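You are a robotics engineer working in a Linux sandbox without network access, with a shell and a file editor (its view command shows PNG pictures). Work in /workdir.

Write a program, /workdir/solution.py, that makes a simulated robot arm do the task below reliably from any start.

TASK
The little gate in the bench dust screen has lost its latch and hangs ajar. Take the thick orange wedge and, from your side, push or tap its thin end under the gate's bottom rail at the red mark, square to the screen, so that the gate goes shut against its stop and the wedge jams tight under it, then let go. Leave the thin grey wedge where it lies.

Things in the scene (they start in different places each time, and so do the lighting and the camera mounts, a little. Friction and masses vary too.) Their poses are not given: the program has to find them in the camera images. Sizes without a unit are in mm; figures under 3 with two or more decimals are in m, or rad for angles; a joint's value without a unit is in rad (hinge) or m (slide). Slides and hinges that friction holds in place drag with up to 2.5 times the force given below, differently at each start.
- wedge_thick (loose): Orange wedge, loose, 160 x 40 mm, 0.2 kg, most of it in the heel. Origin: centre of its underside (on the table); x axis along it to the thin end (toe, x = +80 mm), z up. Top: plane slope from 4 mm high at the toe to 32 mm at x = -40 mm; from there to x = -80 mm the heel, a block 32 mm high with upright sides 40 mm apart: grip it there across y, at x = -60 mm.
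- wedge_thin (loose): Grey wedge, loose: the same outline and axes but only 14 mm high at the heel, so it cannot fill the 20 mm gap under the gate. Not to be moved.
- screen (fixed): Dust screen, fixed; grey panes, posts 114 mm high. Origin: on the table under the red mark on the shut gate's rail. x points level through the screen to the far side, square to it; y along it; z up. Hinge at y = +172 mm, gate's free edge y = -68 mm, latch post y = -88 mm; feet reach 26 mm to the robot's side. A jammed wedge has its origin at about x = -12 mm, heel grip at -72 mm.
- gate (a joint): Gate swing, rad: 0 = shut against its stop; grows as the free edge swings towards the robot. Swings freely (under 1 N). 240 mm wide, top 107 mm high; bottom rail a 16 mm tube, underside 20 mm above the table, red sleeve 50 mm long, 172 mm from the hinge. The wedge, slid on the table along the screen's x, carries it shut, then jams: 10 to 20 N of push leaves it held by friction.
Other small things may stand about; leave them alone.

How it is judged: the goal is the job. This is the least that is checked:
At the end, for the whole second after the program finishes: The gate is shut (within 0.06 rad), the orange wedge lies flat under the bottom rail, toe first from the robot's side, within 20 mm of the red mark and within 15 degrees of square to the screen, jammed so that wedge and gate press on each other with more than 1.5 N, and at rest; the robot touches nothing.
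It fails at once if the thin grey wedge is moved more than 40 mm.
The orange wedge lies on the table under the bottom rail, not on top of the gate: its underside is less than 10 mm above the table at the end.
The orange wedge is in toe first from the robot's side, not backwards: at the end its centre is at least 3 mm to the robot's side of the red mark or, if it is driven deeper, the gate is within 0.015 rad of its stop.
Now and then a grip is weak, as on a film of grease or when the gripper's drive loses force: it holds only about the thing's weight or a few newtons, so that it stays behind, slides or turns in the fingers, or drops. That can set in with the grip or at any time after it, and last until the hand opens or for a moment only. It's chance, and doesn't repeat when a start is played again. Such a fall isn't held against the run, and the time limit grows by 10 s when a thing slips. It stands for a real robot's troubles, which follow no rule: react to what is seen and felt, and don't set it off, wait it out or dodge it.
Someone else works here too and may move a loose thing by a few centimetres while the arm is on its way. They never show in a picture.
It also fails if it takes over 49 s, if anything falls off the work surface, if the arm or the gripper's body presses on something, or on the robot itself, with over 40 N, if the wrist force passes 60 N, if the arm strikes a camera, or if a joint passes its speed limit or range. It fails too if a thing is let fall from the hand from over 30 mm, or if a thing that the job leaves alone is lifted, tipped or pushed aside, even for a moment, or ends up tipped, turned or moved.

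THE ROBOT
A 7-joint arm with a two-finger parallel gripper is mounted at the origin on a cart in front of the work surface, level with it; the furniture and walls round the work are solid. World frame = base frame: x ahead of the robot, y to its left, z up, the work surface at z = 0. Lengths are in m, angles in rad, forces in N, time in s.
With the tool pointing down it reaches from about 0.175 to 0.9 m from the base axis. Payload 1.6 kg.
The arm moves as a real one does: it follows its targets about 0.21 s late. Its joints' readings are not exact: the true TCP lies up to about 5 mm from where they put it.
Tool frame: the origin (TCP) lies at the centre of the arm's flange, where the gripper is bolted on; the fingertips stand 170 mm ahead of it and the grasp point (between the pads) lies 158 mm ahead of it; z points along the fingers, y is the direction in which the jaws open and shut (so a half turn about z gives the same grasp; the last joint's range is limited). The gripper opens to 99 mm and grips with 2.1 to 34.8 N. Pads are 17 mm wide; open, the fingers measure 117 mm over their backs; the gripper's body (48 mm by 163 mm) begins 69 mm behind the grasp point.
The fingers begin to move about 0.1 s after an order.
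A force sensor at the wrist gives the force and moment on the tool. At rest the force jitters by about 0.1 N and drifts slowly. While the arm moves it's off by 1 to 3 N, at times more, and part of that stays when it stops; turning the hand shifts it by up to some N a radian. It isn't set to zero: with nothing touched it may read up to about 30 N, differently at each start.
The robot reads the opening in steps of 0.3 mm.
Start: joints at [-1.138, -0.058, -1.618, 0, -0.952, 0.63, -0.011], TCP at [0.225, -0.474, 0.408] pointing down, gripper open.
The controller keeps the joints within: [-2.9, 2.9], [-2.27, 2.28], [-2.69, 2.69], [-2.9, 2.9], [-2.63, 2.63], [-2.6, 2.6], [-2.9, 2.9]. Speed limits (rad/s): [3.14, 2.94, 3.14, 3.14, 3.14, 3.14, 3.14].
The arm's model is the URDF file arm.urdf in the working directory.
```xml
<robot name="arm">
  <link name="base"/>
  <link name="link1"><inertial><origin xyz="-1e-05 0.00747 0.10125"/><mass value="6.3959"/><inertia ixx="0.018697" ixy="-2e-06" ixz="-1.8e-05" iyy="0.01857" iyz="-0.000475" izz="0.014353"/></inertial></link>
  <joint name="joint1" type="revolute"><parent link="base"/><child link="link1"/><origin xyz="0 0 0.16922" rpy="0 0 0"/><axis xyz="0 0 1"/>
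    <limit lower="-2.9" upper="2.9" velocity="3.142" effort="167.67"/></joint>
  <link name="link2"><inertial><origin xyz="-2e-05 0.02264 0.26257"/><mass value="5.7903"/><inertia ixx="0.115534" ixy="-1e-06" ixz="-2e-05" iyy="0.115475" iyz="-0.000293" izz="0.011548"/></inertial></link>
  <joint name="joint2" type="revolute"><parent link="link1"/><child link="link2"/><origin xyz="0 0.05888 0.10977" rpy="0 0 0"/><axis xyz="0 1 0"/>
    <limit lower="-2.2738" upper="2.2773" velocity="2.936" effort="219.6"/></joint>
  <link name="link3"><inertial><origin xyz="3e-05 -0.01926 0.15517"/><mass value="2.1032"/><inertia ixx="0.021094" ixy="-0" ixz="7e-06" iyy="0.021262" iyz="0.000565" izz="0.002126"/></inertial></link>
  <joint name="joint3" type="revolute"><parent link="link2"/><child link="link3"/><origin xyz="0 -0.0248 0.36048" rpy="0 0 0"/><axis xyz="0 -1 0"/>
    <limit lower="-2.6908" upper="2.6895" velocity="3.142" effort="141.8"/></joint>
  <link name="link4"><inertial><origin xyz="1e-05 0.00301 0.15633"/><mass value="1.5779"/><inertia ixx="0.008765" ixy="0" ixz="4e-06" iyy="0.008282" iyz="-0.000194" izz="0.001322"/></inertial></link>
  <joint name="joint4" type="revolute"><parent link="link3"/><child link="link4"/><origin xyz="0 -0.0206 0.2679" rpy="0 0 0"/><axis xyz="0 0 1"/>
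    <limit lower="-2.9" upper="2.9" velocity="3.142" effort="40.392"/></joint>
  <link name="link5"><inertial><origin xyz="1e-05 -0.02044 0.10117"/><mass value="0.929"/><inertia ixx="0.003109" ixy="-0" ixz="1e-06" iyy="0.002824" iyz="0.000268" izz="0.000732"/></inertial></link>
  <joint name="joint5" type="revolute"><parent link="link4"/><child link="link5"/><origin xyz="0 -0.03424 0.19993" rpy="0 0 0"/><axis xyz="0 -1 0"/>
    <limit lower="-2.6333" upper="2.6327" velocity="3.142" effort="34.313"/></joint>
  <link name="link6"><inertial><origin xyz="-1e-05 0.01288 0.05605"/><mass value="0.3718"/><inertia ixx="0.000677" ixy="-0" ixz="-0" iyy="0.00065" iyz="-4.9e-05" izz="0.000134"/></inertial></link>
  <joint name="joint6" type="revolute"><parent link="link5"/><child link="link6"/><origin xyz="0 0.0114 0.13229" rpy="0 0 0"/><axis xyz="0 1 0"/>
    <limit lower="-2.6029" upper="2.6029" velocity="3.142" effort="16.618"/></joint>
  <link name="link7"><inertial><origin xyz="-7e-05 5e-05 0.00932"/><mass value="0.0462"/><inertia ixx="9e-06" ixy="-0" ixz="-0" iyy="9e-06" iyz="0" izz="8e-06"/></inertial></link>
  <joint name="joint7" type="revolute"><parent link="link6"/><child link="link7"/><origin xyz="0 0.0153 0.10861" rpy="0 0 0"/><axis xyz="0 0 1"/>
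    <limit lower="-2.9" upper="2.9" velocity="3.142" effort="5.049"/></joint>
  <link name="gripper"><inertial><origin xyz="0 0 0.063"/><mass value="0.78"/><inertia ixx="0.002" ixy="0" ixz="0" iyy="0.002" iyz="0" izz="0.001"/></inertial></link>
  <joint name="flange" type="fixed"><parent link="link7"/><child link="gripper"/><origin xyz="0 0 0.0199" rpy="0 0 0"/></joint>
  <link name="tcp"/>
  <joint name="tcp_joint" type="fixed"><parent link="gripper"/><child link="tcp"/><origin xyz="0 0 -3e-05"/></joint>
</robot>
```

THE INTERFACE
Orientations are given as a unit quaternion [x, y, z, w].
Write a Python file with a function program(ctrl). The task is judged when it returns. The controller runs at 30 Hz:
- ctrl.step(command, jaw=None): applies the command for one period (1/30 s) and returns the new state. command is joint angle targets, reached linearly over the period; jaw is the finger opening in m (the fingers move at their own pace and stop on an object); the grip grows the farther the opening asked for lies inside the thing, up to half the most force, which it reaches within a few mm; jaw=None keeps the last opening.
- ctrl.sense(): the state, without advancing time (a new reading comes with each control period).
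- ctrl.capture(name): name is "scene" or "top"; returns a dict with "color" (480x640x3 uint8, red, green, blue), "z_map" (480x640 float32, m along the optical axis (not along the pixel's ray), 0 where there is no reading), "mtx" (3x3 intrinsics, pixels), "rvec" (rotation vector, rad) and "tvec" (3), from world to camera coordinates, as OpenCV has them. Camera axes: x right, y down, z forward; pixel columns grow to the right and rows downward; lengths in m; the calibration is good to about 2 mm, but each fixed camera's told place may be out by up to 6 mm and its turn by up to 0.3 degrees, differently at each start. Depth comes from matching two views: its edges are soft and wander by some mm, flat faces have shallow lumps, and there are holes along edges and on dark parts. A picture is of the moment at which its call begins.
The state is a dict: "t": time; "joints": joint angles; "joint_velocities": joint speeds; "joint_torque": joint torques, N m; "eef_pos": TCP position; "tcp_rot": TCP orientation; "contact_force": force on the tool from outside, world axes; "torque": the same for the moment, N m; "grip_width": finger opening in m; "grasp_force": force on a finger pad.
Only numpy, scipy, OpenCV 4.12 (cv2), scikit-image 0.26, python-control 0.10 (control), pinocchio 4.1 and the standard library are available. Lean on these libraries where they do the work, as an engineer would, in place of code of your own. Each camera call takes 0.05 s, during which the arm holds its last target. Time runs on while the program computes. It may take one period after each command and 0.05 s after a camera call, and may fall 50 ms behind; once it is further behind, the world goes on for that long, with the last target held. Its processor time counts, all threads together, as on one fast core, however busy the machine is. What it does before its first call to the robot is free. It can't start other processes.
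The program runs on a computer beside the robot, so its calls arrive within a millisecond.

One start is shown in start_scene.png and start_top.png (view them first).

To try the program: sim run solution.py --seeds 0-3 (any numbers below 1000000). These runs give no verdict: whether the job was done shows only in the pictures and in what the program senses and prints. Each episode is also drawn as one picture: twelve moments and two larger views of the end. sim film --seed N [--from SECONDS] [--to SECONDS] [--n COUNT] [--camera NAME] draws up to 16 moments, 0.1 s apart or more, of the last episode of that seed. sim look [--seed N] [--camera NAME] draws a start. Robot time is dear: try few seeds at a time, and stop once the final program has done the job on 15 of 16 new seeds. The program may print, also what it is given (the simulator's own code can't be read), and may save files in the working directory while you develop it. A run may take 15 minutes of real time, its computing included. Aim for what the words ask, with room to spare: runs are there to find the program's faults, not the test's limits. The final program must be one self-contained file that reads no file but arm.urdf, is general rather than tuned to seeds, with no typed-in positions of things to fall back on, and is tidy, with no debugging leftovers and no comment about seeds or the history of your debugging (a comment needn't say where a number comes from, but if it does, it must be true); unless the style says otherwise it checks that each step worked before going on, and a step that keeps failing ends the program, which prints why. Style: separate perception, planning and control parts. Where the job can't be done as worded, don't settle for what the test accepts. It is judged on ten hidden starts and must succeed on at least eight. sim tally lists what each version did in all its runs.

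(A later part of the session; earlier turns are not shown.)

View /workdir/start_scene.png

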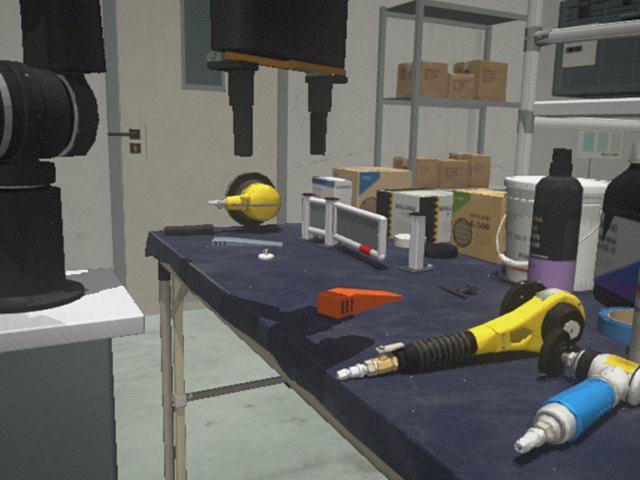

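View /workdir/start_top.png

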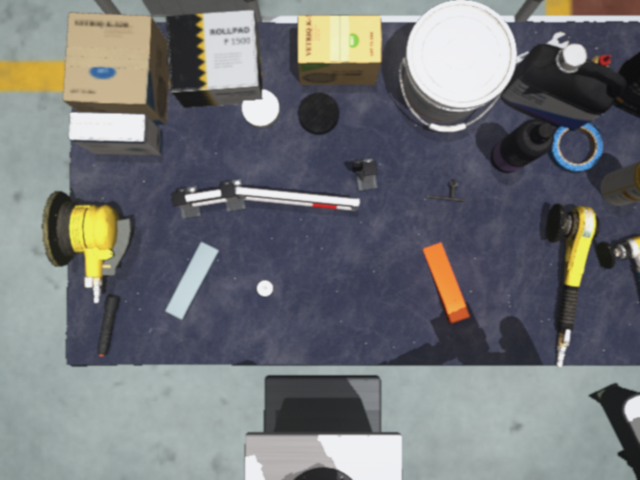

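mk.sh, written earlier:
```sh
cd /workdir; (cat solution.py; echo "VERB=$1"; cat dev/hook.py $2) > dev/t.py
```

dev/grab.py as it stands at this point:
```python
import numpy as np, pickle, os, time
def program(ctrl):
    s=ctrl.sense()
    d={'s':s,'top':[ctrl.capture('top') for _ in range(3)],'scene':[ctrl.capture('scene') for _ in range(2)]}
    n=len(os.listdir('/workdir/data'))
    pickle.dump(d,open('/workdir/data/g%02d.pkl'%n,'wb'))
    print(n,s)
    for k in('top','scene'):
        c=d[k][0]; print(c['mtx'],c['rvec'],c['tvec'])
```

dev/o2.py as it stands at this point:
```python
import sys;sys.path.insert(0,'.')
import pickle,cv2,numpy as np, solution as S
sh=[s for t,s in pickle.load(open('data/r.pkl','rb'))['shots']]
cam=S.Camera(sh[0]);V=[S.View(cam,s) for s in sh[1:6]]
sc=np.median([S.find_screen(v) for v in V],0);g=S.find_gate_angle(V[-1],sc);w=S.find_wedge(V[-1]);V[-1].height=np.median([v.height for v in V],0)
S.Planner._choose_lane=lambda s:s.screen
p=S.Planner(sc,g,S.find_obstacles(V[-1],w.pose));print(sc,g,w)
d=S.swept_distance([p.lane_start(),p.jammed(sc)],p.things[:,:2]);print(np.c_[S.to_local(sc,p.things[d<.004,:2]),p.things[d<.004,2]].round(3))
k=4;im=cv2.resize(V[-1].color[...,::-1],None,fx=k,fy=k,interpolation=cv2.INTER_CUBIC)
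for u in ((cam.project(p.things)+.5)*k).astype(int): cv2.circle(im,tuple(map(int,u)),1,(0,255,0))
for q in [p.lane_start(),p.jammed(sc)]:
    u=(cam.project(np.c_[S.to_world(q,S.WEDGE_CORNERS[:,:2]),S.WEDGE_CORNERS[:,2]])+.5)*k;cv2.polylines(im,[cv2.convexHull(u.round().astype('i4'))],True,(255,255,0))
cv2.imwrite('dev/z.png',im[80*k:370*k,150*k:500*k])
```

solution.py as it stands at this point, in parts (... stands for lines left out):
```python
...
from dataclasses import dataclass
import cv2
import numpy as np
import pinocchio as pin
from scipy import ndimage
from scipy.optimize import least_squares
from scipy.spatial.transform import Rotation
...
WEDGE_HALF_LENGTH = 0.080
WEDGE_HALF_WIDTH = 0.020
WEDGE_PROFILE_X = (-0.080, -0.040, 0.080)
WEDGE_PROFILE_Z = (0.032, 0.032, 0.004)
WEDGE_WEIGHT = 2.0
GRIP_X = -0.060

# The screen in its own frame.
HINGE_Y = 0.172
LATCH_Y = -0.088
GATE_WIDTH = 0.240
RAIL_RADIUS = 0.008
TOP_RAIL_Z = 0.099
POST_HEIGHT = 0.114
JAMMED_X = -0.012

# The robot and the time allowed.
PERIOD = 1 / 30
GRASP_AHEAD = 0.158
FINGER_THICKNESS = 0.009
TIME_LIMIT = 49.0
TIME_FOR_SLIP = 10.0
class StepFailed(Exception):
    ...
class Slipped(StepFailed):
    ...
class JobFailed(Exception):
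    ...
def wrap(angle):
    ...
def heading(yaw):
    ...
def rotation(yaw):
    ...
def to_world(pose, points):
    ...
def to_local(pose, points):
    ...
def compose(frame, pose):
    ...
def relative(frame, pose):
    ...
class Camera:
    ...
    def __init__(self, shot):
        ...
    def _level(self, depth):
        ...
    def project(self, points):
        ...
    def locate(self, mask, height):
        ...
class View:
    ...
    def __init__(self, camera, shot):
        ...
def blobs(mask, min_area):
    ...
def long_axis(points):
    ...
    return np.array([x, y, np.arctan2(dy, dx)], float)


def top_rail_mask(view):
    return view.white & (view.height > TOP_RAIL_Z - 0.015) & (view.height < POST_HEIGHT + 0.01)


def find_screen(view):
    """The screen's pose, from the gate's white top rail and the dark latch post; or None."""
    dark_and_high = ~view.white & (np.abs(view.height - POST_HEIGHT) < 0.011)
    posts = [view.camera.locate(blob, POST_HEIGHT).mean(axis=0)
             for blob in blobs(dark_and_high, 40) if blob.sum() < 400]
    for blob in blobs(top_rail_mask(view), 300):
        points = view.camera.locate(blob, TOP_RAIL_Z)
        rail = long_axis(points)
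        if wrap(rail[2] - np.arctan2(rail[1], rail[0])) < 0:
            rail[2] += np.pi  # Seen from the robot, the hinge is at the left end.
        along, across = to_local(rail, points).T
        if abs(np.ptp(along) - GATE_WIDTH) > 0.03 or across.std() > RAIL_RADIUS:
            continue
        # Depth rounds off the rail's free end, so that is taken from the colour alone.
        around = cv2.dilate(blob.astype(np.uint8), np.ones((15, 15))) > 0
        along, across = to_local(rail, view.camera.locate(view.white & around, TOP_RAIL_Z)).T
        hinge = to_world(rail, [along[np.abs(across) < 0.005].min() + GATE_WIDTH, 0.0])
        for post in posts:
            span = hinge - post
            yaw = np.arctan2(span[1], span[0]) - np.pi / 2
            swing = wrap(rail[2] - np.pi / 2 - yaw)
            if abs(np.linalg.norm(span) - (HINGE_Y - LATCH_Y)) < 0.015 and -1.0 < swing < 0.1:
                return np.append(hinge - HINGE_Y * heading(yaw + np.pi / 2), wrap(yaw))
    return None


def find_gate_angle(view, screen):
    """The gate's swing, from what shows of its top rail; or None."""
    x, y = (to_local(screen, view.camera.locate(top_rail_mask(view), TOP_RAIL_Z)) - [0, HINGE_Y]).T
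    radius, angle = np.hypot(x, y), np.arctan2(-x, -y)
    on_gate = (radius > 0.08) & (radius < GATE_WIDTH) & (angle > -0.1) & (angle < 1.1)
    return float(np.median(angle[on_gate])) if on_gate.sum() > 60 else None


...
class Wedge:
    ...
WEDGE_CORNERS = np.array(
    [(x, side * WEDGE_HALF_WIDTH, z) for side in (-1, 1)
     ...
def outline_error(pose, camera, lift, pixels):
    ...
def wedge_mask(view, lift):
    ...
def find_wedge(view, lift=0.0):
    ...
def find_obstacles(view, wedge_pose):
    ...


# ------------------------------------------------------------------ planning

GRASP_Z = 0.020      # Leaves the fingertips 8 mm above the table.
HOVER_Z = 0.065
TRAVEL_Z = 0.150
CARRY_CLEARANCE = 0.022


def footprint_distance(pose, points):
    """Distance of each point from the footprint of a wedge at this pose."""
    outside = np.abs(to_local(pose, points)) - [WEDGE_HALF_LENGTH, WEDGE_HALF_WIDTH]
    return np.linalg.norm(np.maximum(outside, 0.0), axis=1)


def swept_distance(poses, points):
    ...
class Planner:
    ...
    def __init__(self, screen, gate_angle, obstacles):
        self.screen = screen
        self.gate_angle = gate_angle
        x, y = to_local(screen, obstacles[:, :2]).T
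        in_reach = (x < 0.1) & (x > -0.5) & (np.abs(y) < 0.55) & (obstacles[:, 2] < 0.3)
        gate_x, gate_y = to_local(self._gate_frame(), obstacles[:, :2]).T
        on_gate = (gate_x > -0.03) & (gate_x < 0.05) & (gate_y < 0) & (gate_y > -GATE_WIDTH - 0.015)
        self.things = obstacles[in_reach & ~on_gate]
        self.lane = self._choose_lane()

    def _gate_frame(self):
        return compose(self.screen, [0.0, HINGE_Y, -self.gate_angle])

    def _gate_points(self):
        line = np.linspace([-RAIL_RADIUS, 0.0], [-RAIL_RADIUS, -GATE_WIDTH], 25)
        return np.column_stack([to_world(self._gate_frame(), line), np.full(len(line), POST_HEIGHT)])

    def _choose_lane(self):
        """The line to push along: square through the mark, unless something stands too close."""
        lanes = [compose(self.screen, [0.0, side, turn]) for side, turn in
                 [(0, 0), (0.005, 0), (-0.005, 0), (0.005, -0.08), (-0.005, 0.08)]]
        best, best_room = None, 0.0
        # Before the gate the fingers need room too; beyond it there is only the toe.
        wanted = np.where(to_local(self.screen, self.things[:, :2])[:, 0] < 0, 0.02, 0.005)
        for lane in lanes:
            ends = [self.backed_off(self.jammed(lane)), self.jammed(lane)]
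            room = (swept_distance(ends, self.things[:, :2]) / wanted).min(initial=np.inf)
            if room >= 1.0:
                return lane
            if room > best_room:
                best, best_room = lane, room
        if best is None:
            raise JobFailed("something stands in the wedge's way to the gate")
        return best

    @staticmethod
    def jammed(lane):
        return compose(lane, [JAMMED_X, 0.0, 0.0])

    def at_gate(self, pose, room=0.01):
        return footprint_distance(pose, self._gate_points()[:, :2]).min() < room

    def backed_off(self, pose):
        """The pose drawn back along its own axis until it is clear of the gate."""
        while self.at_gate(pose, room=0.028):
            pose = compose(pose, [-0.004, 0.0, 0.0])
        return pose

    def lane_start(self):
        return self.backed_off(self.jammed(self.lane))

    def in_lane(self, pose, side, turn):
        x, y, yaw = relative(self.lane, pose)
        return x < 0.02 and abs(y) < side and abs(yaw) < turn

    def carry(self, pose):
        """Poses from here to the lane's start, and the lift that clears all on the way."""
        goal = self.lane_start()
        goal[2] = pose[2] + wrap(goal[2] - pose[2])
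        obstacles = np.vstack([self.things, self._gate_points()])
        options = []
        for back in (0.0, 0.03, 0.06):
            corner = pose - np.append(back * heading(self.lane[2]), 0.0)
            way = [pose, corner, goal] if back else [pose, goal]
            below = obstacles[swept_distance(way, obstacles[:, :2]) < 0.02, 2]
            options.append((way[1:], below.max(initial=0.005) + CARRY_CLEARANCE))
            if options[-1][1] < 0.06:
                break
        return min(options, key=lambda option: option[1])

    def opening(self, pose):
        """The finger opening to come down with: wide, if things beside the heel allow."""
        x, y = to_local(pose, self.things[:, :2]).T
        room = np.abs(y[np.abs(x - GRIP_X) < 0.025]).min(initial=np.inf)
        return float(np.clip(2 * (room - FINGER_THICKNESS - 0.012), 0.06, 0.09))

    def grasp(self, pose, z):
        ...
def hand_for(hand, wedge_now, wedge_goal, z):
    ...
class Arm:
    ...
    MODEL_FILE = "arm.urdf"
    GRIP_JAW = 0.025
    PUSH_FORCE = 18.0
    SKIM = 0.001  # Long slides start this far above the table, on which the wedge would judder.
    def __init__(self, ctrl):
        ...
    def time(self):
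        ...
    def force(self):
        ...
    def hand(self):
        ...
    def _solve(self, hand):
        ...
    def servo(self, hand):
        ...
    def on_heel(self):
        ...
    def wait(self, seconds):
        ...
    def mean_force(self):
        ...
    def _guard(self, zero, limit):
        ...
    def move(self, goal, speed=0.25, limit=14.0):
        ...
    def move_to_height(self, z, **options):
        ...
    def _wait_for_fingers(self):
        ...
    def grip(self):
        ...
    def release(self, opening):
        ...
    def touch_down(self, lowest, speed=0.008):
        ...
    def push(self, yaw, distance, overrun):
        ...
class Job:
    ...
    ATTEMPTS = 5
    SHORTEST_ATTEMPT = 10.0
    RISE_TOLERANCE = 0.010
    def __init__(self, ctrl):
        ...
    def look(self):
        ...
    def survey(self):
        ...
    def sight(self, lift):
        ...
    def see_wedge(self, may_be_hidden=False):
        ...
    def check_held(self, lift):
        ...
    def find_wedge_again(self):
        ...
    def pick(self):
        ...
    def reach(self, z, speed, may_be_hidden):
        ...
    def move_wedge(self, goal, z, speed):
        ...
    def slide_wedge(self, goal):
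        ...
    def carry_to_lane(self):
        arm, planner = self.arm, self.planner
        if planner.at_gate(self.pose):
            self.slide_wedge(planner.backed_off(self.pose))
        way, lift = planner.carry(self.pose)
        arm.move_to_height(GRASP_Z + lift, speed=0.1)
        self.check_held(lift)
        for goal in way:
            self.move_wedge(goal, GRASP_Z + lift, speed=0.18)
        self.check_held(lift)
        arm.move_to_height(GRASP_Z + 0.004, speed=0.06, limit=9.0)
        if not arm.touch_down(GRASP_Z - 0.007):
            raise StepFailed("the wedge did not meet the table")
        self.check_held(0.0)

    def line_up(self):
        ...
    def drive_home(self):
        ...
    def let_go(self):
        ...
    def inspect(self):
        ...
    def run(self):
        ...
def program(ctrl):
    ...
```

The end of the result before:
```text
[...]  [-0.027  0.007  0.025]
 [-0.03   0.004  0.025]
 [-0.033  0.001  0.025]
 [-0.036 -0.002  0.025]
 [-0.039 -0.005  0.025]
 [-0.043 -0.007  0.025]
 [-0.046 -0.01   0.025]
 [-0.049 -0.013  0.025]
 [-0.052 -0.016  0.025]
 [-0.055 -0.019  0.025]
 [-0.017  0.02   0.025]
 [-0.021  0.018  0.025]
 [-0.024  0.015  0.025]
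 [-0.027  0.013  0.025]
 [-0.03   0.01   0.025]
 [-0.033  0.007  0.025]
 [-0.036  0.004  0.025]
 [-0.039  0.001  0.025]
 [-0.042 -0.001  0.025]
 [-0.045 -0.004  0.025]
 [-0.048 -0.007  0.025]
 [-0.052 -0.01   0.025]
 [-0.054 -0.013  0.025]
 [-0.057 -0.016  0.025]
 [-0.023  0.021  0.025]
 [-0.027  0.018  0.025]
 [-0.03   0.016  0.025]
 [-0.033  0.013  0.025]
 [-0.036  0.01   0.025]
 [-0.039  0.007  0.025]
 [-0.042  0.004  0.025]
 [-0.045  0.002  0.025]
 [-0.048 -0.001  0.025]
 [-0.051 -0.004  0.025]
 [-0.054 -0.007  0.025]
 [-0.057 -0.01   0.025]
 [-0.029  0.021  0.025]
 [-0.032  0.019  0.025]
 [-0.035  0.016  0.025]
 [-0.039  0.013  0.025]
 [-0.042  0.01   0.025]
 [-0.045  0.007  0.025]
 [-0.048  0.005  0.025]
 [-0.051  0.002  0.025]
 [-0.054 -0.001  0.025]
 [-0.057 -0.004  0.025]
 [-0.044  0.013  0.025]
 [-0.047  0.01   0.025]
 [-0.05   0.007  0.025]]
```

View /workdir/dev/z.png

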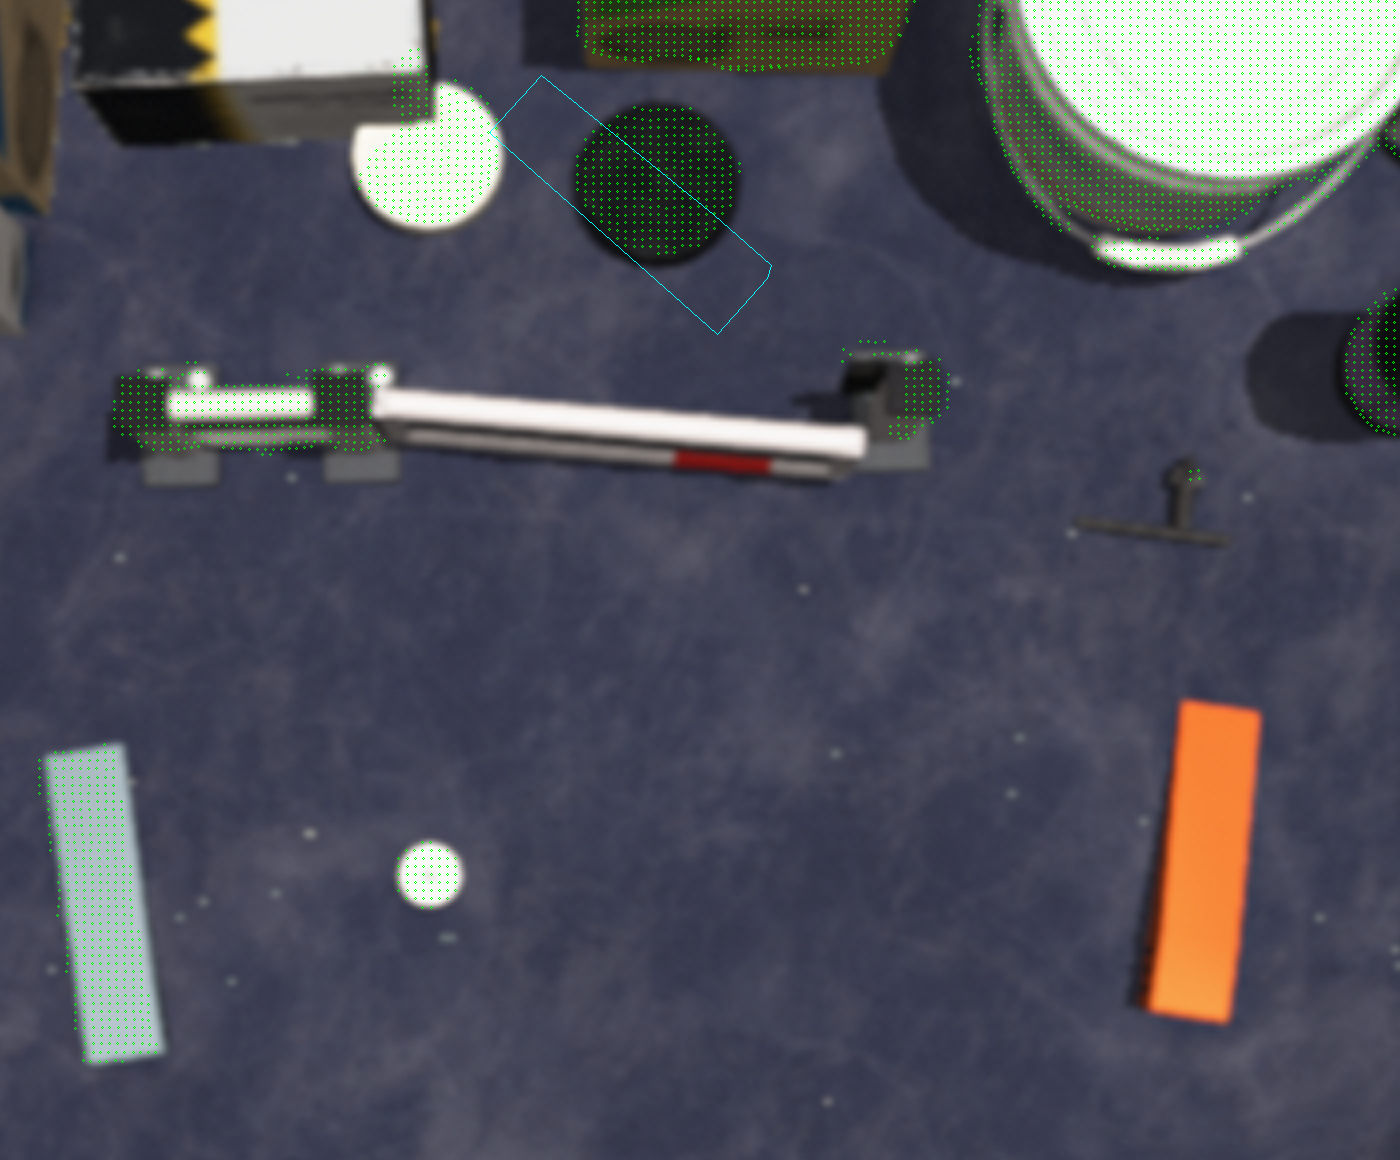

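```bash
cd /workdir; python3 - <<'E'
s=open('solution.py').read()
a=s.index("def find_screen(");b=s.index("def find_gate_angle")
s=s[:a]+'''def find_hinges(view, rails):
    """For each white bar that could be the gate's top rail: its hinge end and its direction."""
    for blob in blobs(rails, 300):
        points = view.camera.locate(blob, TOP_RAIL_Z)
        rail = long_axis(points)
        if wrap(rail[2] - np.arctan2(rail[1], rail[0])) < 0:
            rail[2] += np.pi  # Seen from the robot, the hinge is at the left end.
        along, across = to_local(rail, points).T
        if abs(np.ptp(along) - GATE_WIDTH) > 0.03 or across.std() > RAIL_RADIUS:
            continue
        # Depth rounds off the rail's free end, so that is taken from the colour alone.
        around = cv2.dilate(blob.astype(np.uint8), np.ones((15, 15))) > 0
        along, across = to_local(rail, view.camera.locate(view.white & around, TOP_RAIL_Z)).T
        yield to_world(rail, [along[np.abs(across) < 0.005].min() + GATE_WIDTH, 0.0]), rail[2]


def find_screen(view):
    """The screen's pose, or None: hinge and latch post must line up with the fixed pane's rail."""
    dark_and_high = ~view.white & (np.abs(view.height - POST_HEIGHT) < 0.011)
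    posts = [view.camera.locate(blob, POST_HEIGHT).mean(axis=0)
             for blob in blobs(dark_and_high, 40) if blob.sum() < 400]
    rails = top_rail_mask(view)
    rail_points = view.camera.locate(rails, TOP_RAIL_Z)
    best, best_support = None, 60
    for hinge, direction in find_hinges(view, rails):
        for post in posts:
            span = hinge - post
            yaw = wrap(np.arctan2(span[1], span[0]) - np.pi / 2)
            swing = wrap(yaw + np.pi / 2 - direction)
            if abs(np.linalg.norm(span) - (HINGE_Y - LATCH_Y)) > 0.015 or not -0.1 < swing < 1.0:
                continue
            screen = np.append(hinge - HINGE_Y * heading(yaw + np.pi / 2), yaw)
            x, y = to_local(screen, rail_points).T
            support = np.sum((np.abs(x) < RAIL_RADIUS) & (y > PANE_Y[0]) & (y < PANE_Y[1]))
            if support > best_support:
                best, best_support = screen, support
    return best


'''+s[b:]
s=s.replace("LATCH_Y = -0.088\n","LATCH_Y = -0.088\nPANE_Y = (0.210, 0.265)  # A stretch of the fixed pane, beyond the hinge.\n")
open('solution.py','w').write(s)
E
sed -i '/print/d; /for k in/d; s/range(3)/range(5)/; s/range(2)/range(0)/' dev/grab.py; sed -i "s/'\/workdir\/data\/g%02d.pkl'%n/'\/workdir\/data\/h%d.pkl'%int(abs(d['top'][0]['tvec'][1])*1e8)/" dev/grab.py
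sim run dev/grab.py --seeds 20-39 | grep -c ran
cat > dev/o3.py <<'E'
import sys;sys.path.insert(0,'.')
import pickle,glob,cv2,numpy as np, solution as S
np.set_printoptions(precision=3,suppress=True,linewidth=170)
T=[]
for f in sorted(glob.glob('data/*.pkl')):
    d=pickle.load(open(f,'rb'));sh=d['top'] if 'top' in d else [s for t,s in d['shots'][:5]]
    cam=S.Camera(sh[0]);V=[S.View(cam,s) for s in sh];v=V[-1]
    A=[S.find_screen(v) for v in V];B=[a for a in A if a is not None];sc=np.median(B,0);g=S.find_gate_angle(v,sc);w=S.find_wedge(v)
    x,y=S.to_local(sc,cam.locate(S.top_rail_mask(v),.099)).T;m=(abs(x)<.008)&(y>.21)&(y<.265)
    v.height=np.median([u.height for u in V],0)
    p=S.Planner(sc,g,S.find_obstacles(v,w.pose));way,lift=p.carry(w.pose)
    hsv=cv2.cvtColor(v.color,cv2.COLOR_RGB2HSV);red=((hsv[...,0]<5)|(hsv[...,0]>172))&(hsv[...,1]>130)&(hsv[...,2]>70)
    r=S.to_local(p._gate_frame(),cam.locate(red,.028));r=r[(abs(r[:,0])<.03)&(abs(r[:,1]+.172)<.05)]
    print(f[5:12],len(B),len(A),sc,np.ptp(B,axis=0),'%.2f'%g,m.sum(),'%.3f'%x[m].mean(),'red',r.mean(0),w.pose,S.relative(sc,p.lane),len(way),round(lift,3),round(p.opening(w.pose),3),'V',np.percentile(hsv[...,2][S.top_rail_mask(v)],50))
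E
python3 dev/o3.py
```

```text
20
g00.pkl 3 3 [ 0.607 -0.043  0.042] [0.002 0.    0.015] 0.21 184 0.001 red [-0.006 -0.174] [ 0.451 -0.285 -0.333] [0. 0. 0.] 1 0.027 0.09 V 234.0
g01.pkl 3 3 [ 0.658 -0.037 -0.248] [0.003 0.    0.012] 0.10 201 -0.001 red [-0.005 -0.174] [ 0.443 -0.238  0.228] [0. 0. 0.] 1 0.027 0.09 V 233.0
g02.pkl 3 3 [ 0.625 -0.033 -0.197] [0.001 0.    0.004] 0.23 158 -0.000 red [-0.006 -0.174] [ 0.429 -0.255 -0.44 ] [0. 0. 0.] 2 0.027 0.09 V 238.0
g03.pkl 3 3 [0.644 0.068 0.22 ] [0.001 0.    0.01 ] 0.26 179 0.001 red [-0.006 -0.176] [ 0.439 -0.287 -0.075] [0. 0. 0.] 1 0.027 0.09 V 237.0
g04.pkl 3 3 [ 0.671  0.042 -0.108] [0.001 0.    0.004] 0.30 179 -0.000 red [-0.005 -0.174] [ 0.418  0.256 -0.463] [0. 0. 0.] 1 0.027 0.09 V 231.0
g05.pkl 3 3 [ 0.683 -0.002 -0.203] [0.002 0.    0.008] 0.26 181 0.001 red [-0.005 -0.172] [ 0.454 -0.26  -0.322] [0. 0. 0.] 1 0.027 0.09 V 227.0
g06.pkl 3 3 [ 0.643 -0.025 -0.063] [0.002 0.    0.014] 0.29 140 -0.002 red [-0.005 -0.173] [ 0.459  0.271 -0.175] [0. 0. 0.] 1 0.027 0.09 V 223.0
g07.pkl 3 3 [ 0.648  0.055 -0.133] [0.003 0.    0.022] 0.18 172 0.000 red [-0.006 -0.174] [ 0.45  -0.266  0.335] [0. 0. 0.] 1 0.027 0.09 V 231.0
g08.pkl 3 3 [ 0.679 -0.032  0.123] [0.002 0.001 0.012] 0.24 169 0.001 red [-0.005 -0.174] [0.456 0.288 0.408] [0. 0. 0.] 1 0.047 0.09 V 224.0
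g09.pkl 3 3 [0.627 0.068 0.116] [0.001 0.    0.011] 0.12 151 -0.003 red [-0.006 -0.173] [ 0.458  0.255 -0.138] [0. 0. 0.] 1 0.027 0.09 V 231.0
h532236 5 5 [ 0.618 -0.018  0.045] [0.002 0.    0.014] 0.18 177 -0.001 red [-0.006 -0.172] [ 0.45   0.282 -0.394] [0. 0. 0.] 1 0.027 0.09 V 236.0
h533701 5 5 [ 0.624 -0.012 -0.004] [0.003 0.    0.015] 0.10 201 0.001 red [-0.006 -0.175] [ 0.448 -0.24  -0.406] [0. 0. 0.] 1 0.027 0.09 V 225.0
h533848 5 5 [0.593 0.052 0.071] [0.003 0.    0.019] 0.14 180 -0.001 red [-0.007 -0.173] [0.43  0.279 0.393] [0. 0. 0.] 1 0.027 0.09 V 218.0
h538414 5 5 [ 0.611 -0.077 -0.066] [0.002 0.    0.014] 0.25 168 0.001 red [-0.006 -0.174] [ 0.42  -0.278  0.303] [0. 0. 0.] 1 0.027 0.09 V 237.0
h539148 5 5 [ 0.643  0.006 -0.096] [0.003 0.001 0.017] 0.15 150 -0.002 red [-0.005 -0.173] [ 0.442  0.282 -0.279] [0. 0. 0.] 1 0.027 0.09 V 229.0
h540122 5 5 [ 0.666 -0.028 -0.087] [0.003 0.    0.017] 0.27 113 -0.002 red [-0.006 -0.173] [ 0.433 -0.235 -0.288] [0. 0. 0.] 1 0.027 0.09 V 234.0
h543440 5 5 [ 0.66   0.016 -0.186] [0.002 0.    0.021] 0.19 172 0.000 red [-0.005 -0.175] [ 0.447 -0.266 -0.285] [0. 0. 0.] 1 0.027 0.09 V 233.0
h546538 5 5 [ 0.672  0.06  -0.226] [0.003 0.001 0.018] 0.11 188 -0.000 red [-0.005 -0.174] [ 0.439 -0.242  0.467] [-0.     0.005 -0.08 ] 1 0.047 0.09 V 225.0
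h547340 5 5 [ 0.625 -0.012  0.026] [0.001 0.    0.012] 0.13 158 0.001 red [-0.005 -0.173] [0.433 0.237 0.49 ] [0. 0. 0.] 1 0.027 0.09 V 235.0
h550841 5 5 [ 0.638 -0.041  0.096] [0.003 0.    0.021] 0.20 139 0.001 red [-0.006 -0.174] [ 0.452  0.268 -0.342] [0. 0. 0.] 1 0.047 0.09 V 228.0
h552993 5 5 [ 0.628 -0.009  0.207] [0.003 0.002 0.016] 0.17 150 -0.000 red [-0.005 -0.176] [0.419 0.233 0.399] [0. 0. 0.] 1 0.047 0.09 V 226.0
h553330 5 5 [ 0.681 -0.07  -0.023] [0.001 0.    0.009] 0.13 170 -0.001 red [-0.005 -0.173] [ 0.464 -0.276 -0.313] [0. 0. 0.] 1 0.027 0.09 V 227.0
h556627 5 5 [ 0.612  0.014 -0.092] [0.001 0.    0.009] 0.28 154 -0.001 red [-0.005 -0.173] [0.449 0.295 0.161] [0. 0. 0.] 1 0.027 0.09 V 227.0
h559611 5 5 [ 0.613 -0.021 -0.045] [0.001 0.001 0.019] 0.28 170 0.002 red [-0.006 -0.174] [ 0.425 -0.286  0.384] [0. 0. 0.] 1 0.027 0.09 V 232.0
h564416 5 5 [ 0.605 -0.001 -0.107] [0.002 0.001 0.007] 0.27 139 0.003 red [-0.007 -0.173] [ 0.419 -0.278 -0.105] [0. 0. 0.] 2 0.027 0.09 V 238.0
h567473 5 5 [0.666 0.018 0.101] [0.001 0.    0.005] 0.12 179 0.000 red [-0.006 -0.173] [ 0.426 -0.289 -0.425] [0. 0. 0.] 1 0.027 0.09 V 223.0
h567868 5 5 [ 0.627 -0.052  0.071] [0.001 0.001 0.012] 0.16 188 0.002 red [-0.005 -0.175] [0.434 0.287 0.322] [0. 0. 0.] 1 0.047 0.09 V 230.0
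h568405 5 5 [ 0.643 -0.038  0.06 ] [0.002 0.    0.015] 0.23 178 -0.000 red [-0.005 -0.174] [ 0.461  0.24  -0.017] [0. 0. 0.] 1 0.047 0.09 V 225.0
h572297 5 5 [ 0.639  0.007 -0.113] [0.002 0.001 0.009] 0.17 160 0.000 red [-0.006 -0.173] [ 0.423 -0.261  0.055] [0. 0. 0.] 1 0.027 0.09 V 223.0
h574025 5 5 [ 0.668  0.014 -0.208] [0.003 0.001 0.014] 0.13 136 -0.002 red [-0.006 -0.174] [ 0.446  0.29  -0.395] [0. 0. 0.] 1 0.027 0.09 V 230.0
r2965.p 5 5 [0.626 0.068 0.119] [0.002 0.    0.009] 0.13 125 -0.004 red [-0.005 -0.172] [ 0.458  0.255 -0.138] [0. 0. 0.] 1 0.027 0.09 V 231.0
r3166.p 5 5 [0.643 0.068 0.219] [0.002 0.    0.009] 0.26 176 0.001 red [-0.006 -0.176] [ 0.439 -0.287 -0.076] [0. 0. 0.] 1 0.027 0.09 V 237.0
r3216.p 5 5 [ 0.682 -0.05  -0.184] [0.002 0.001 0.011] 0.24 155 -0.002 red [-0.004 -0.174] [ 0.435 -0.24   0.346] [0. 0. 0.] 1 0.027 0.09 V 237.0
r3993.p 5 5 [ 0.607 -0.043  0.042] [0.002 0.    0.013] 0.21 172 0.001 red [-0.006 -0.173] [ 0.451 -0.285 -0.332] [0. 0. 0.] 1 0.027 0.09 V 234.0
r4170.p 5 5 [ 0.607 -0.002 -0.236] [0.001 0.    0.006] 0.15 147 -0.002 red [-0.006 -0.174] [ 0.418  0.287 -0.381] [0. 0. 0.] 1 0.027 0.09 V 242.0
r4292.p 5 5 [ 0.625 -0.034 -0.198] [0.002 0.    0.012] 0.23 129 -0.002 red [-0.005 -0.174] [ 0.429 -0.255 -0.44 ] [0. 0. 0.] 2 0.027 0.09 V 238.0
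r5338.p 5 5 [ 0.644 -0.025 -0.064] [0.002 0.001 0.015] 0.30 174 -0.002 red [-0.005 -0.173] [ 0.459  0.271 -0.175] [0. 0. 0.] 1 0.027 0.09 V 223.0
r5341.p 5 5 [ 0.68  -0.023  0.032] [0.002 0.    0.016] 0.10 188 -0.001 red [-0.005 -0.173] [ 0.46  -0.277 -0.122] [0. 0. 0.] 1 0.027 0.09 V 233.0
r5820.p 5 5 [ 0.671  0.043 -0.109] [0.002 0.    0.014] 0.30 188 -0.001 red [-0.005 -0.174] [ 0.418  0.256 -0.463] [0. 0. 0.] 1 0.027 0.09 V 231.0
r7220.p 5 5 [ 0.682 -0.002 -0.206] [0.002 0.    0.008] 0.25 199 0.001 red [-0.006 -0.173] [ 0.454 -0.26  -0.322] [0. 0. 0.] 1 0.027 0.09 V 227.0
r7545.p 5 5 [ 0.649  0.055 -0.127] [0.006 0.001 0.032] 0.19 148 0.000 red [-0.005 -0.174] [ 0.45  -0.266  0.335] [0. 0. 0.] 1 0.027 0.09 V 230.0
r8323.p 5 5 [ 0.68  -0.032  0.123] [0.003 0.001 0.018] 0.25 167 0.002 red [-0.005 -0.174] [0.456 0.288 0.407] [0. 0. 0.] 1 0.047 0.09 V 224.0
r9104.p 5 5 [ 0.657 -0.037 -0.252] [0.003 0.001 0.014] 0.09 199 -0.001 red [-0.005 -0.174] [ 0.443 -0.238  0.229] [0. 0. 0.] 1 0.027 0.09 V 233.0
```

```bash
cd /workdir; ls -lt --time-style=full-iso data/h* | awk '{print $7,$9}' | tac | cat -n | grep -B2 -A2 h546538; sed -e "s#^sh=.*#import glob;sh=pickle.load(open(glob.glob('data/h546538*')[0],'rb'))['top']#; s/sh\[1:6\]/sh/; /_choose_lane/d; s/p.jammed(sc)/p.jammed(p.lane)/; s/;print(np.c_.*/;print(d.min(), S.swept_distance([p.backed_off(p.jammed(sc)),p.jammed(sc)],p.things[:,:2]).min())/" dev/o2.py > dev/o4.py; python3 dev/o4.py
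```

View /workdir/dev/z.png

```text
     8	08:41:26.015321797 data/h54012291.pkl
     9	08:41:29.399321940 data/h56441629.pkl
    10	08:41:29.795321957 data/h54653836.pkl
    11	08:41:30.769009331 data/h53223629.pkl
    12	08:41:31.952531698 data/h55333082.pkl
[ 0.67178173  0.06017953 -0.22604311] 0.11149651201440383 Wedge(pose=array([ 0.43883227, -0.24155168,  0.466971  ]), rise=-0.0011714306280904696)
0.004845141157980085 0.0013233311710854623
```

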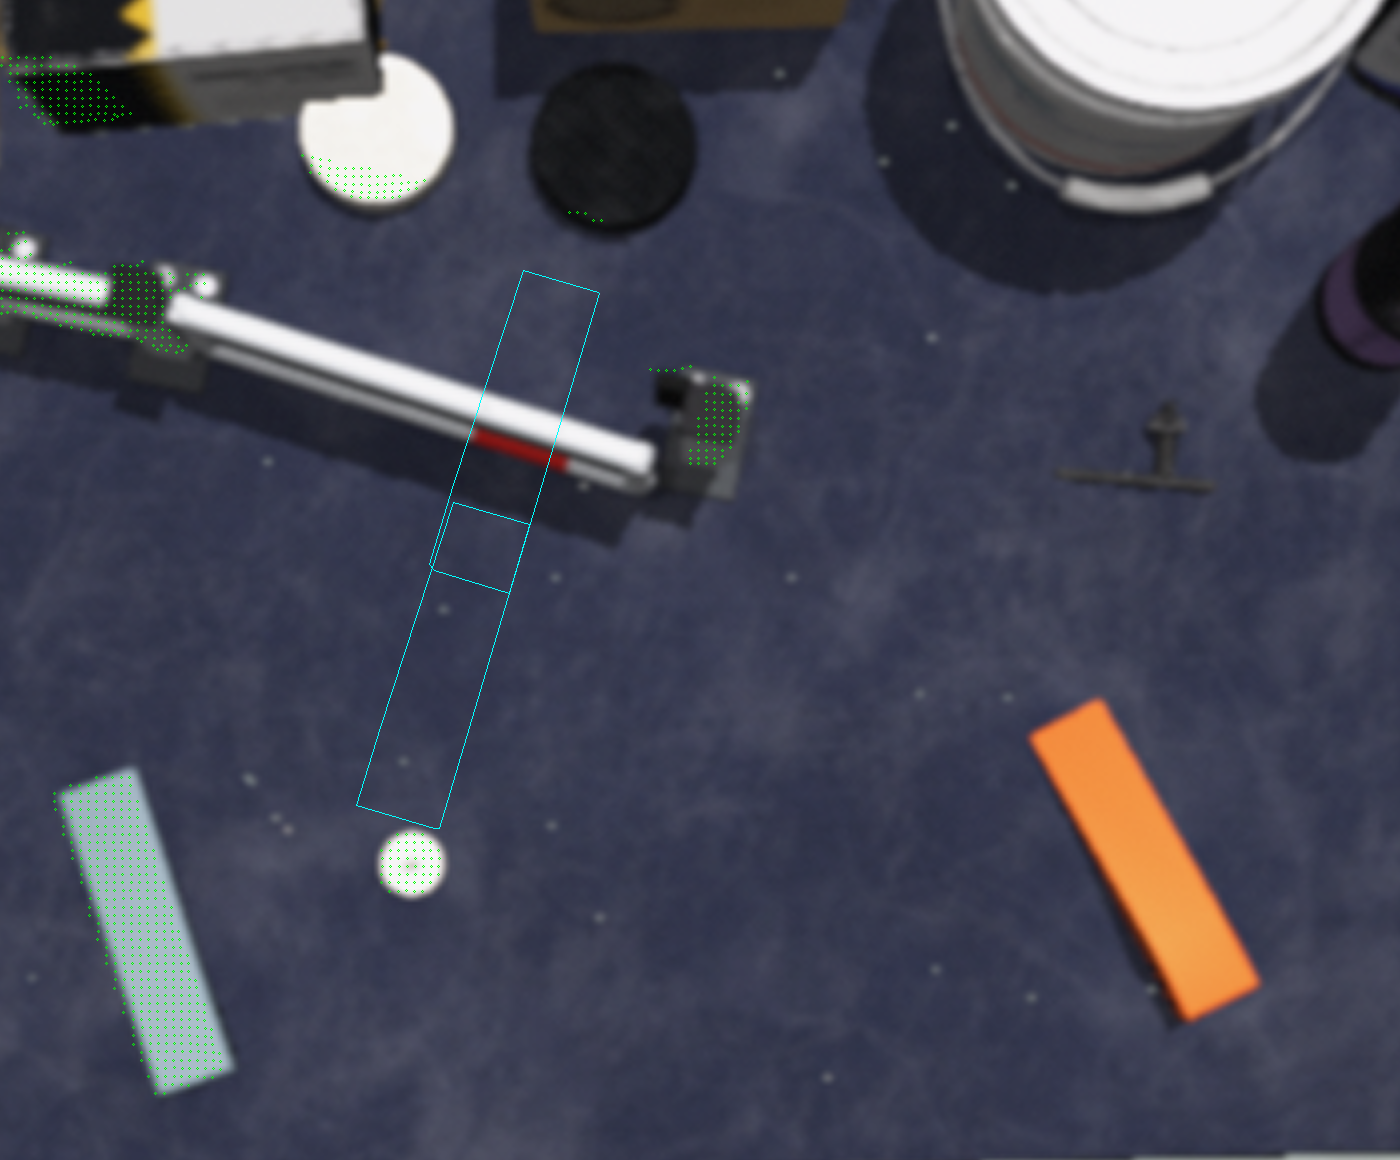

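```bash
cd /workdir; cat > dev/o5.py <<'E'
import sys;sys.path.insert(0,'.')
import pickle,glob,cv2,numpy as np, solution as S
np.set_printoptions(precision=3,suppress=True,linewidth=170)
R=[]
for f in sorted(glob.glob('data/[gh]*.pkl'))+['data/r5341.pkl','data/r3216.pkl','data/r4170.pkl']:
    d=pickle.load(open(f,'rb'));sh=d['top'] if 'top' in d else [s for t,s in d['shots'][:5]]
    cam=S.Camera(sh[0]);v=S.View(cam,sh[0]);sc=S.find_screen(v);g=S.find_gate_angle(v,sc)
    P=[cam.locate(b,.005).mean(0) for b in S.blobs(v.white&(abs(v.height)<.02),100) if b.sum()<400]
    P=[p for p in P if .27<p[0]<.55 and abs(p[1])<.2]
    w=S.find_wedge(v).pose
    R.append((len(P),S.to_local(sc,[.405,.125]),round(g,2),sc,P,w))
for r in sorted(R,key=lambda r:(r[0],r[1][1])): print(*r)
E
python3 dev/o5.py
```

```text
0 [-0.251  0.039] 0.2 [ 0.649  0.055 -0.127] [] [ 0.45  -0.266  0.335]
0 [-0.273  0.053] 0.3 [ 0.671  0.042 -0.111] [] [ 0.418  0.256 -0.463]
0 [-0.28   0.053] 0.13 [ 0.667  0.014 -0.216] [] [ 0.446  0.29  -0.394]
0 [-0.272  0.064] 0.2 [ 0.662  0.016 -0.17 ] [] [ 0.447 -0.266 -0.286]
0 [-0.298  0.068] 0.26 [ 0.683 -0.002 -0.203] [] [ 0.454 -0.26  -0.322]
0 [-0.226  0.076] 0.15 [ 0.607 -0.002 -0.238] [] [ 0.419  0.287 -0.381]
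0 [-0.213  0.082] 0.13 [0.626 0.068 0.116] [] [ 0.458  0.255 -0.138]
0 [-0.183  0.086] 0.15 [0.594 0.053 0.075] [] [0.43  0.279 0.393]
0 [-0.246  0.091] 0.17 [ 0.639  0.007 -0.112] [] [ 0.423 -0.261  0.055]
0 [-0.216  0.093] 0.27 [ 0.612  0.014 -0.084] [] [0.449 0.295 0.161]
0 [-0.248  0.096] 0.14 [ 0.643  0.006 -0.098] [] [ 0.442  0.282 -0.278]
0 [-0.286  0.096] 0.11 [ 0.659 -0.037 -0.243] [] [ 0.443 -0.238  0.229]
0 [-0.213  0.104] 0.26 [ 0.605 -0.001 -0.105] [] [ 0.419 -0.278 -0.105]
0 [-0.221  0.107] 0.26 [0.643 0.067 0.216] [] [ 0.439 -0.287 -0.076]
0 [-0.247  0.113] 0.23 [ 0.625 -0.034 -0.197] [] [ 0.429 -0.255 -0.44 ]
0 [-0.249  0.133] 0.13 [0.666 0.018 0.101] [] [ 0.426 -0.289 -0.425]
0 [-0.247  0.135] 0.29 [ 0.643 -0.025 -0.063] [] [ 0.459  0.271 -0.175]
0 [-0.22   0.136] 0.1 [ 0.624 -0.012 -0.006] [] [ 0.448 -0.24  -0.405]
0 [-0.214  0.137] 0.28 [ 0.613 -0.021 -0.042] [] [ 0.426 -0.286  0.386]
0 [-0.216  0.142] 0.12 [ 0.625 -0.012  0.026] [] [0.433 0.237 0.489]
0 [-0.207  0.152] 0.18 [ 0.618 -0.018  0.047] [] [ 0.45   0.282 -0.395]
1 [-0.275  0.004] 0.12 [ 0.673  0.06  -0.222] [array([0.443, 0.124])] [ 0.439 -0.242  0.466]
1 [-0.305  0.121] 0.24 [ 0.682 -0.05  -0.186] [array([0.447, 0.116])] [ 0.435 -0.24   0.345]
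1 [-0.274  0.129] 0.27 [ 0.666 -0.028 -0.087] [array([0.451, 0.124])] [ 0.433 -0.235 -0.288]
1 [-0.269  0.156] 0.09 [ 0.678 -0.023  0.028] [array([0.444, 0.122])] [ 0.46  -0.277 -0.121]
1 [-0.195  0.176] 0.21 [ 0.607 -0.043  0.042] [array([0.447, 0.12 ])] [ 0.451 -0.285 -0.332]
1 [-0.225  0.179] 0.23 [ 0.643 -0.037  0.071] [array([0.447, 0.123])] [ 0.461  0.24  -0.017]
1 [-0.191  0.18 ] 0.17 [ 0.63  -0.011  0.214] [array([0.448, 0.118])] [0.419 0.233 0.401]
1 [-0.281  0.188] 0.13 [ 0.681 -0.069 -0.023] [array([0.45 , 0.118])] [ 0.464 -0.276 -0.313]
1 [-0.22   0.188] 0.25 [ 0.612 -0.077 -0.065] [array([0.446, 0.121])] [ 0.42  -0.278  0.303]
1 [-0.216  0.189] 0.21 [ 0.638 -0.041  0.099] [array([0.443, 0.122])] [ 0.452  0.268 -0.342]
1 [-0.252  0.189] 0.24 [ 0.679 -0.032  0.123] [array([0.453, 0.123])] [0.456 0.288 0.408]
1 [-0.209  0.192] 0.16 [ 0.627 -0.052  0.068] [array([0.444, 0.117])] [0.434 0.287 0.323]
```

```bash
cd /workdir; python3 - <<'E'
s=open('solution.py').read()
def rep(a,b):
    global s
    assert s.count(a)==1,a
    s=s.replace(a,b)
a=s.index("    def _choose_lane(");b=s.index("    def at_gate(")
s=s[:a]+'''    def _choose_lane(self):
        """The line to push along and the pose on it where the wedge is set down.

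        That is square through the mark, from well before the gate. If something stands
        too close, the run-up is shortened, and after that the line is shifted a little.
        """
        x, y = to_local(self.screen, self.things[:, :2]).T
        near = np.abs(y) < 0.08
        # Before the gate the fingers need room too; beyond it there is only the toe.
        points, wanted = self.things[near, :2], np.where(x[near] < 0, 0.02, 0.005)
        shortest = -(WEDGE_HALF_LENGTH + RAIL_RADIUS + NUDGE)
        best, best_room = None, 0.0
        for side, turn in [(0, 0), (0.005, 0), (-0.005, 0), (0.005, -0.08), (-0.005, 0.08)]:
            lane = compose(self.screen, [0.0, side, turn])
            jammed = compose(lane, [JAMMED_X, 0.0, 0.0])
            longest = relative(lane, self.backed_off(jammed))[0]
            for depth in np.arange(longest, shortest, 0.004):
                start = compose(lane, [depth, 0.0, 0.0])
                room = (swept_distance([start, jammed], points) / wanted).min(initial=np.inf)
                if room >= 1.0:
                    return lane, start
                if room > best_room:
                    best, best_room = (lane, start), room
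        if best is None:
            raise JobFailed("something stands in the wedge's way to the gate")
        return best

'''+s[b:]
rep("self.lane = self._choose_lane()","self.lane, self.lane_start = self._choose_lane()")
rep('''    def lane_start(self):
        return self.backed_off(self.jammed(self.lane))

''','')
rep("CARRY_CLEARANCE = 0.022\n","CARRY_CLEARANCE = 0.022\nNUDGE = 0.018        # How far the toe swings the gate ahead to make room for setting down.\n")
rep('''"""Poses from here to the lane's start, and the lift that clears all on the way."""
        goal = self.lane_start()
''','''"""Poses from here to above the lane, and the lift that clears all on the way."""
        goal = self.backed_off(self.lane_start).copy()
''')
rep('''    def opening(self''','''    def approach(self):
        """Poses along the lane to its start, nudging the gate ahead if it hangs in the way."""
        if self.at_gate(self.lane_start):
            return [compose(self.lane_start, [NUDGE, 0.0, 0.0]), self.lane_start]
        return [self.lane_start]

    def opening(self''')
rep('''        self.check_held(lift)
        arm.move_to_height(GRASP_Z + 0.004''','''        self.check_held(lift)
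        for goal in planner.approach():
            self.move_wedge(goal, GRASP_Z + lift, speed=0.04)
        arm.move_to_height(GRASP_Z + 0.004''')
open('solution.py','w').write(s)
E
cat > dev/fake.py <<'E'
_op=Planner.__init__
def _ip(self,sc,g,ob):
    _op(self,sc,g,np.vstack([ob,[*to_world(sc,[-0.212,0.0]),0.025]])); print('start',relative(sc,self.lane_start),len(self.approach()))
Planner.__init__=_ip
E
sh dev/mk.sh 1 dev/fake.py; sim run dev/t.py --seeds 5; python3 - <<'E'
import pickle,glob
print(pickle.load(open(glob.glob('/workdir/data/h546538*')[0],'rb'))['top'][0]['tvec'])
E
for n in 28 29 30 31; do sim look --seed $n --camera top; done
```

```text
seed 5: ran (22.25 s, 0.08 s of it while the program computed)
  peaks (forces smoothed over 0.04 s; joint_speed as a share of its limit): {'wrist_N': 17.4, 'joint_speed': 0.55}
  printed:
    0.43   see (array([ 0.4177,  0.2561, -0.4637]), -0.0036) 0.0 [ 0.1544 -0.7389 -0.6632]
    start [-0.108 -0.     0.   ] 2
    3.32   see (array([ 0.4174,  0.257 , -0.4737]), -0.0031) 0.0 [-0.0589 -0.0024  0.0086]
    4.30   see (array([ 0.4174,  0.2571, -0.4747]), -0.002) 0.0 [-0.0598  0.0004  0.0011]
    5.48   see (array([ 0.4174,  0.2571, -0.4752]), -0.0001) 0.0 [-0.06    0.      0.0005]
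    6.02 end grip [ 0.3635  0.284   0.02   -0.4749] w 0.0399 g 17.4
    6.07   see (array([ 0.4183,  0.2582, -0.5079]), -0.0027) 0.0 [-0.0604 -0.0041  0.033 ]
    6.92   see (array([ 0.4193,  0.2575, -0.5001]), np.float64(-0.0029)) 0.047 [-0.0614 -0.0029  0.0255]
    8.67   see (array([ 0.4933,  0.0604, -0.0982]), np.float64(-0.0026)) 0.047 [-0.0597  0.0001  0.0153]
    13.87 end touch_down [ 0.504   0.0602  0.0199 -0.0937] w 0.0399 g 17.4
    13.92   see (array([ 0.5631,  0.0529, -0.103 ]), -0.0046) 0.0 [-0.0596  0.0012  0.0093]
    18.65 end push [ 0.5996  0.0493  0.0195 -0.0944] w 0.0399 g 17.4
    19.12 end release [ 0.6102  0.0488  0.0224 -0.0941] w 0.0651 g 0.0
    20.90   see (array([ 0.6575,  0.0428, -0.1084]), -0.0033) 0.0 [-0.1484  0.0005  0.0143]
    done: pushed with 16.3 N; gate at -0.001 rad, wedge at x -12.9 mm, y -1.3 mm, 0.0 degrees
    log 5820
seed 5 drawn, picture: /workdir/pics/film_60_5.png
1 run
[0.00389906 0.54653837 1.31394775]
picture: /workdir/pics/look_1.png
picture: /workdir/pics/look_2.png
picture: /workdir/pics/look_3.png
picture: /workdir/pics/look_4.png
```

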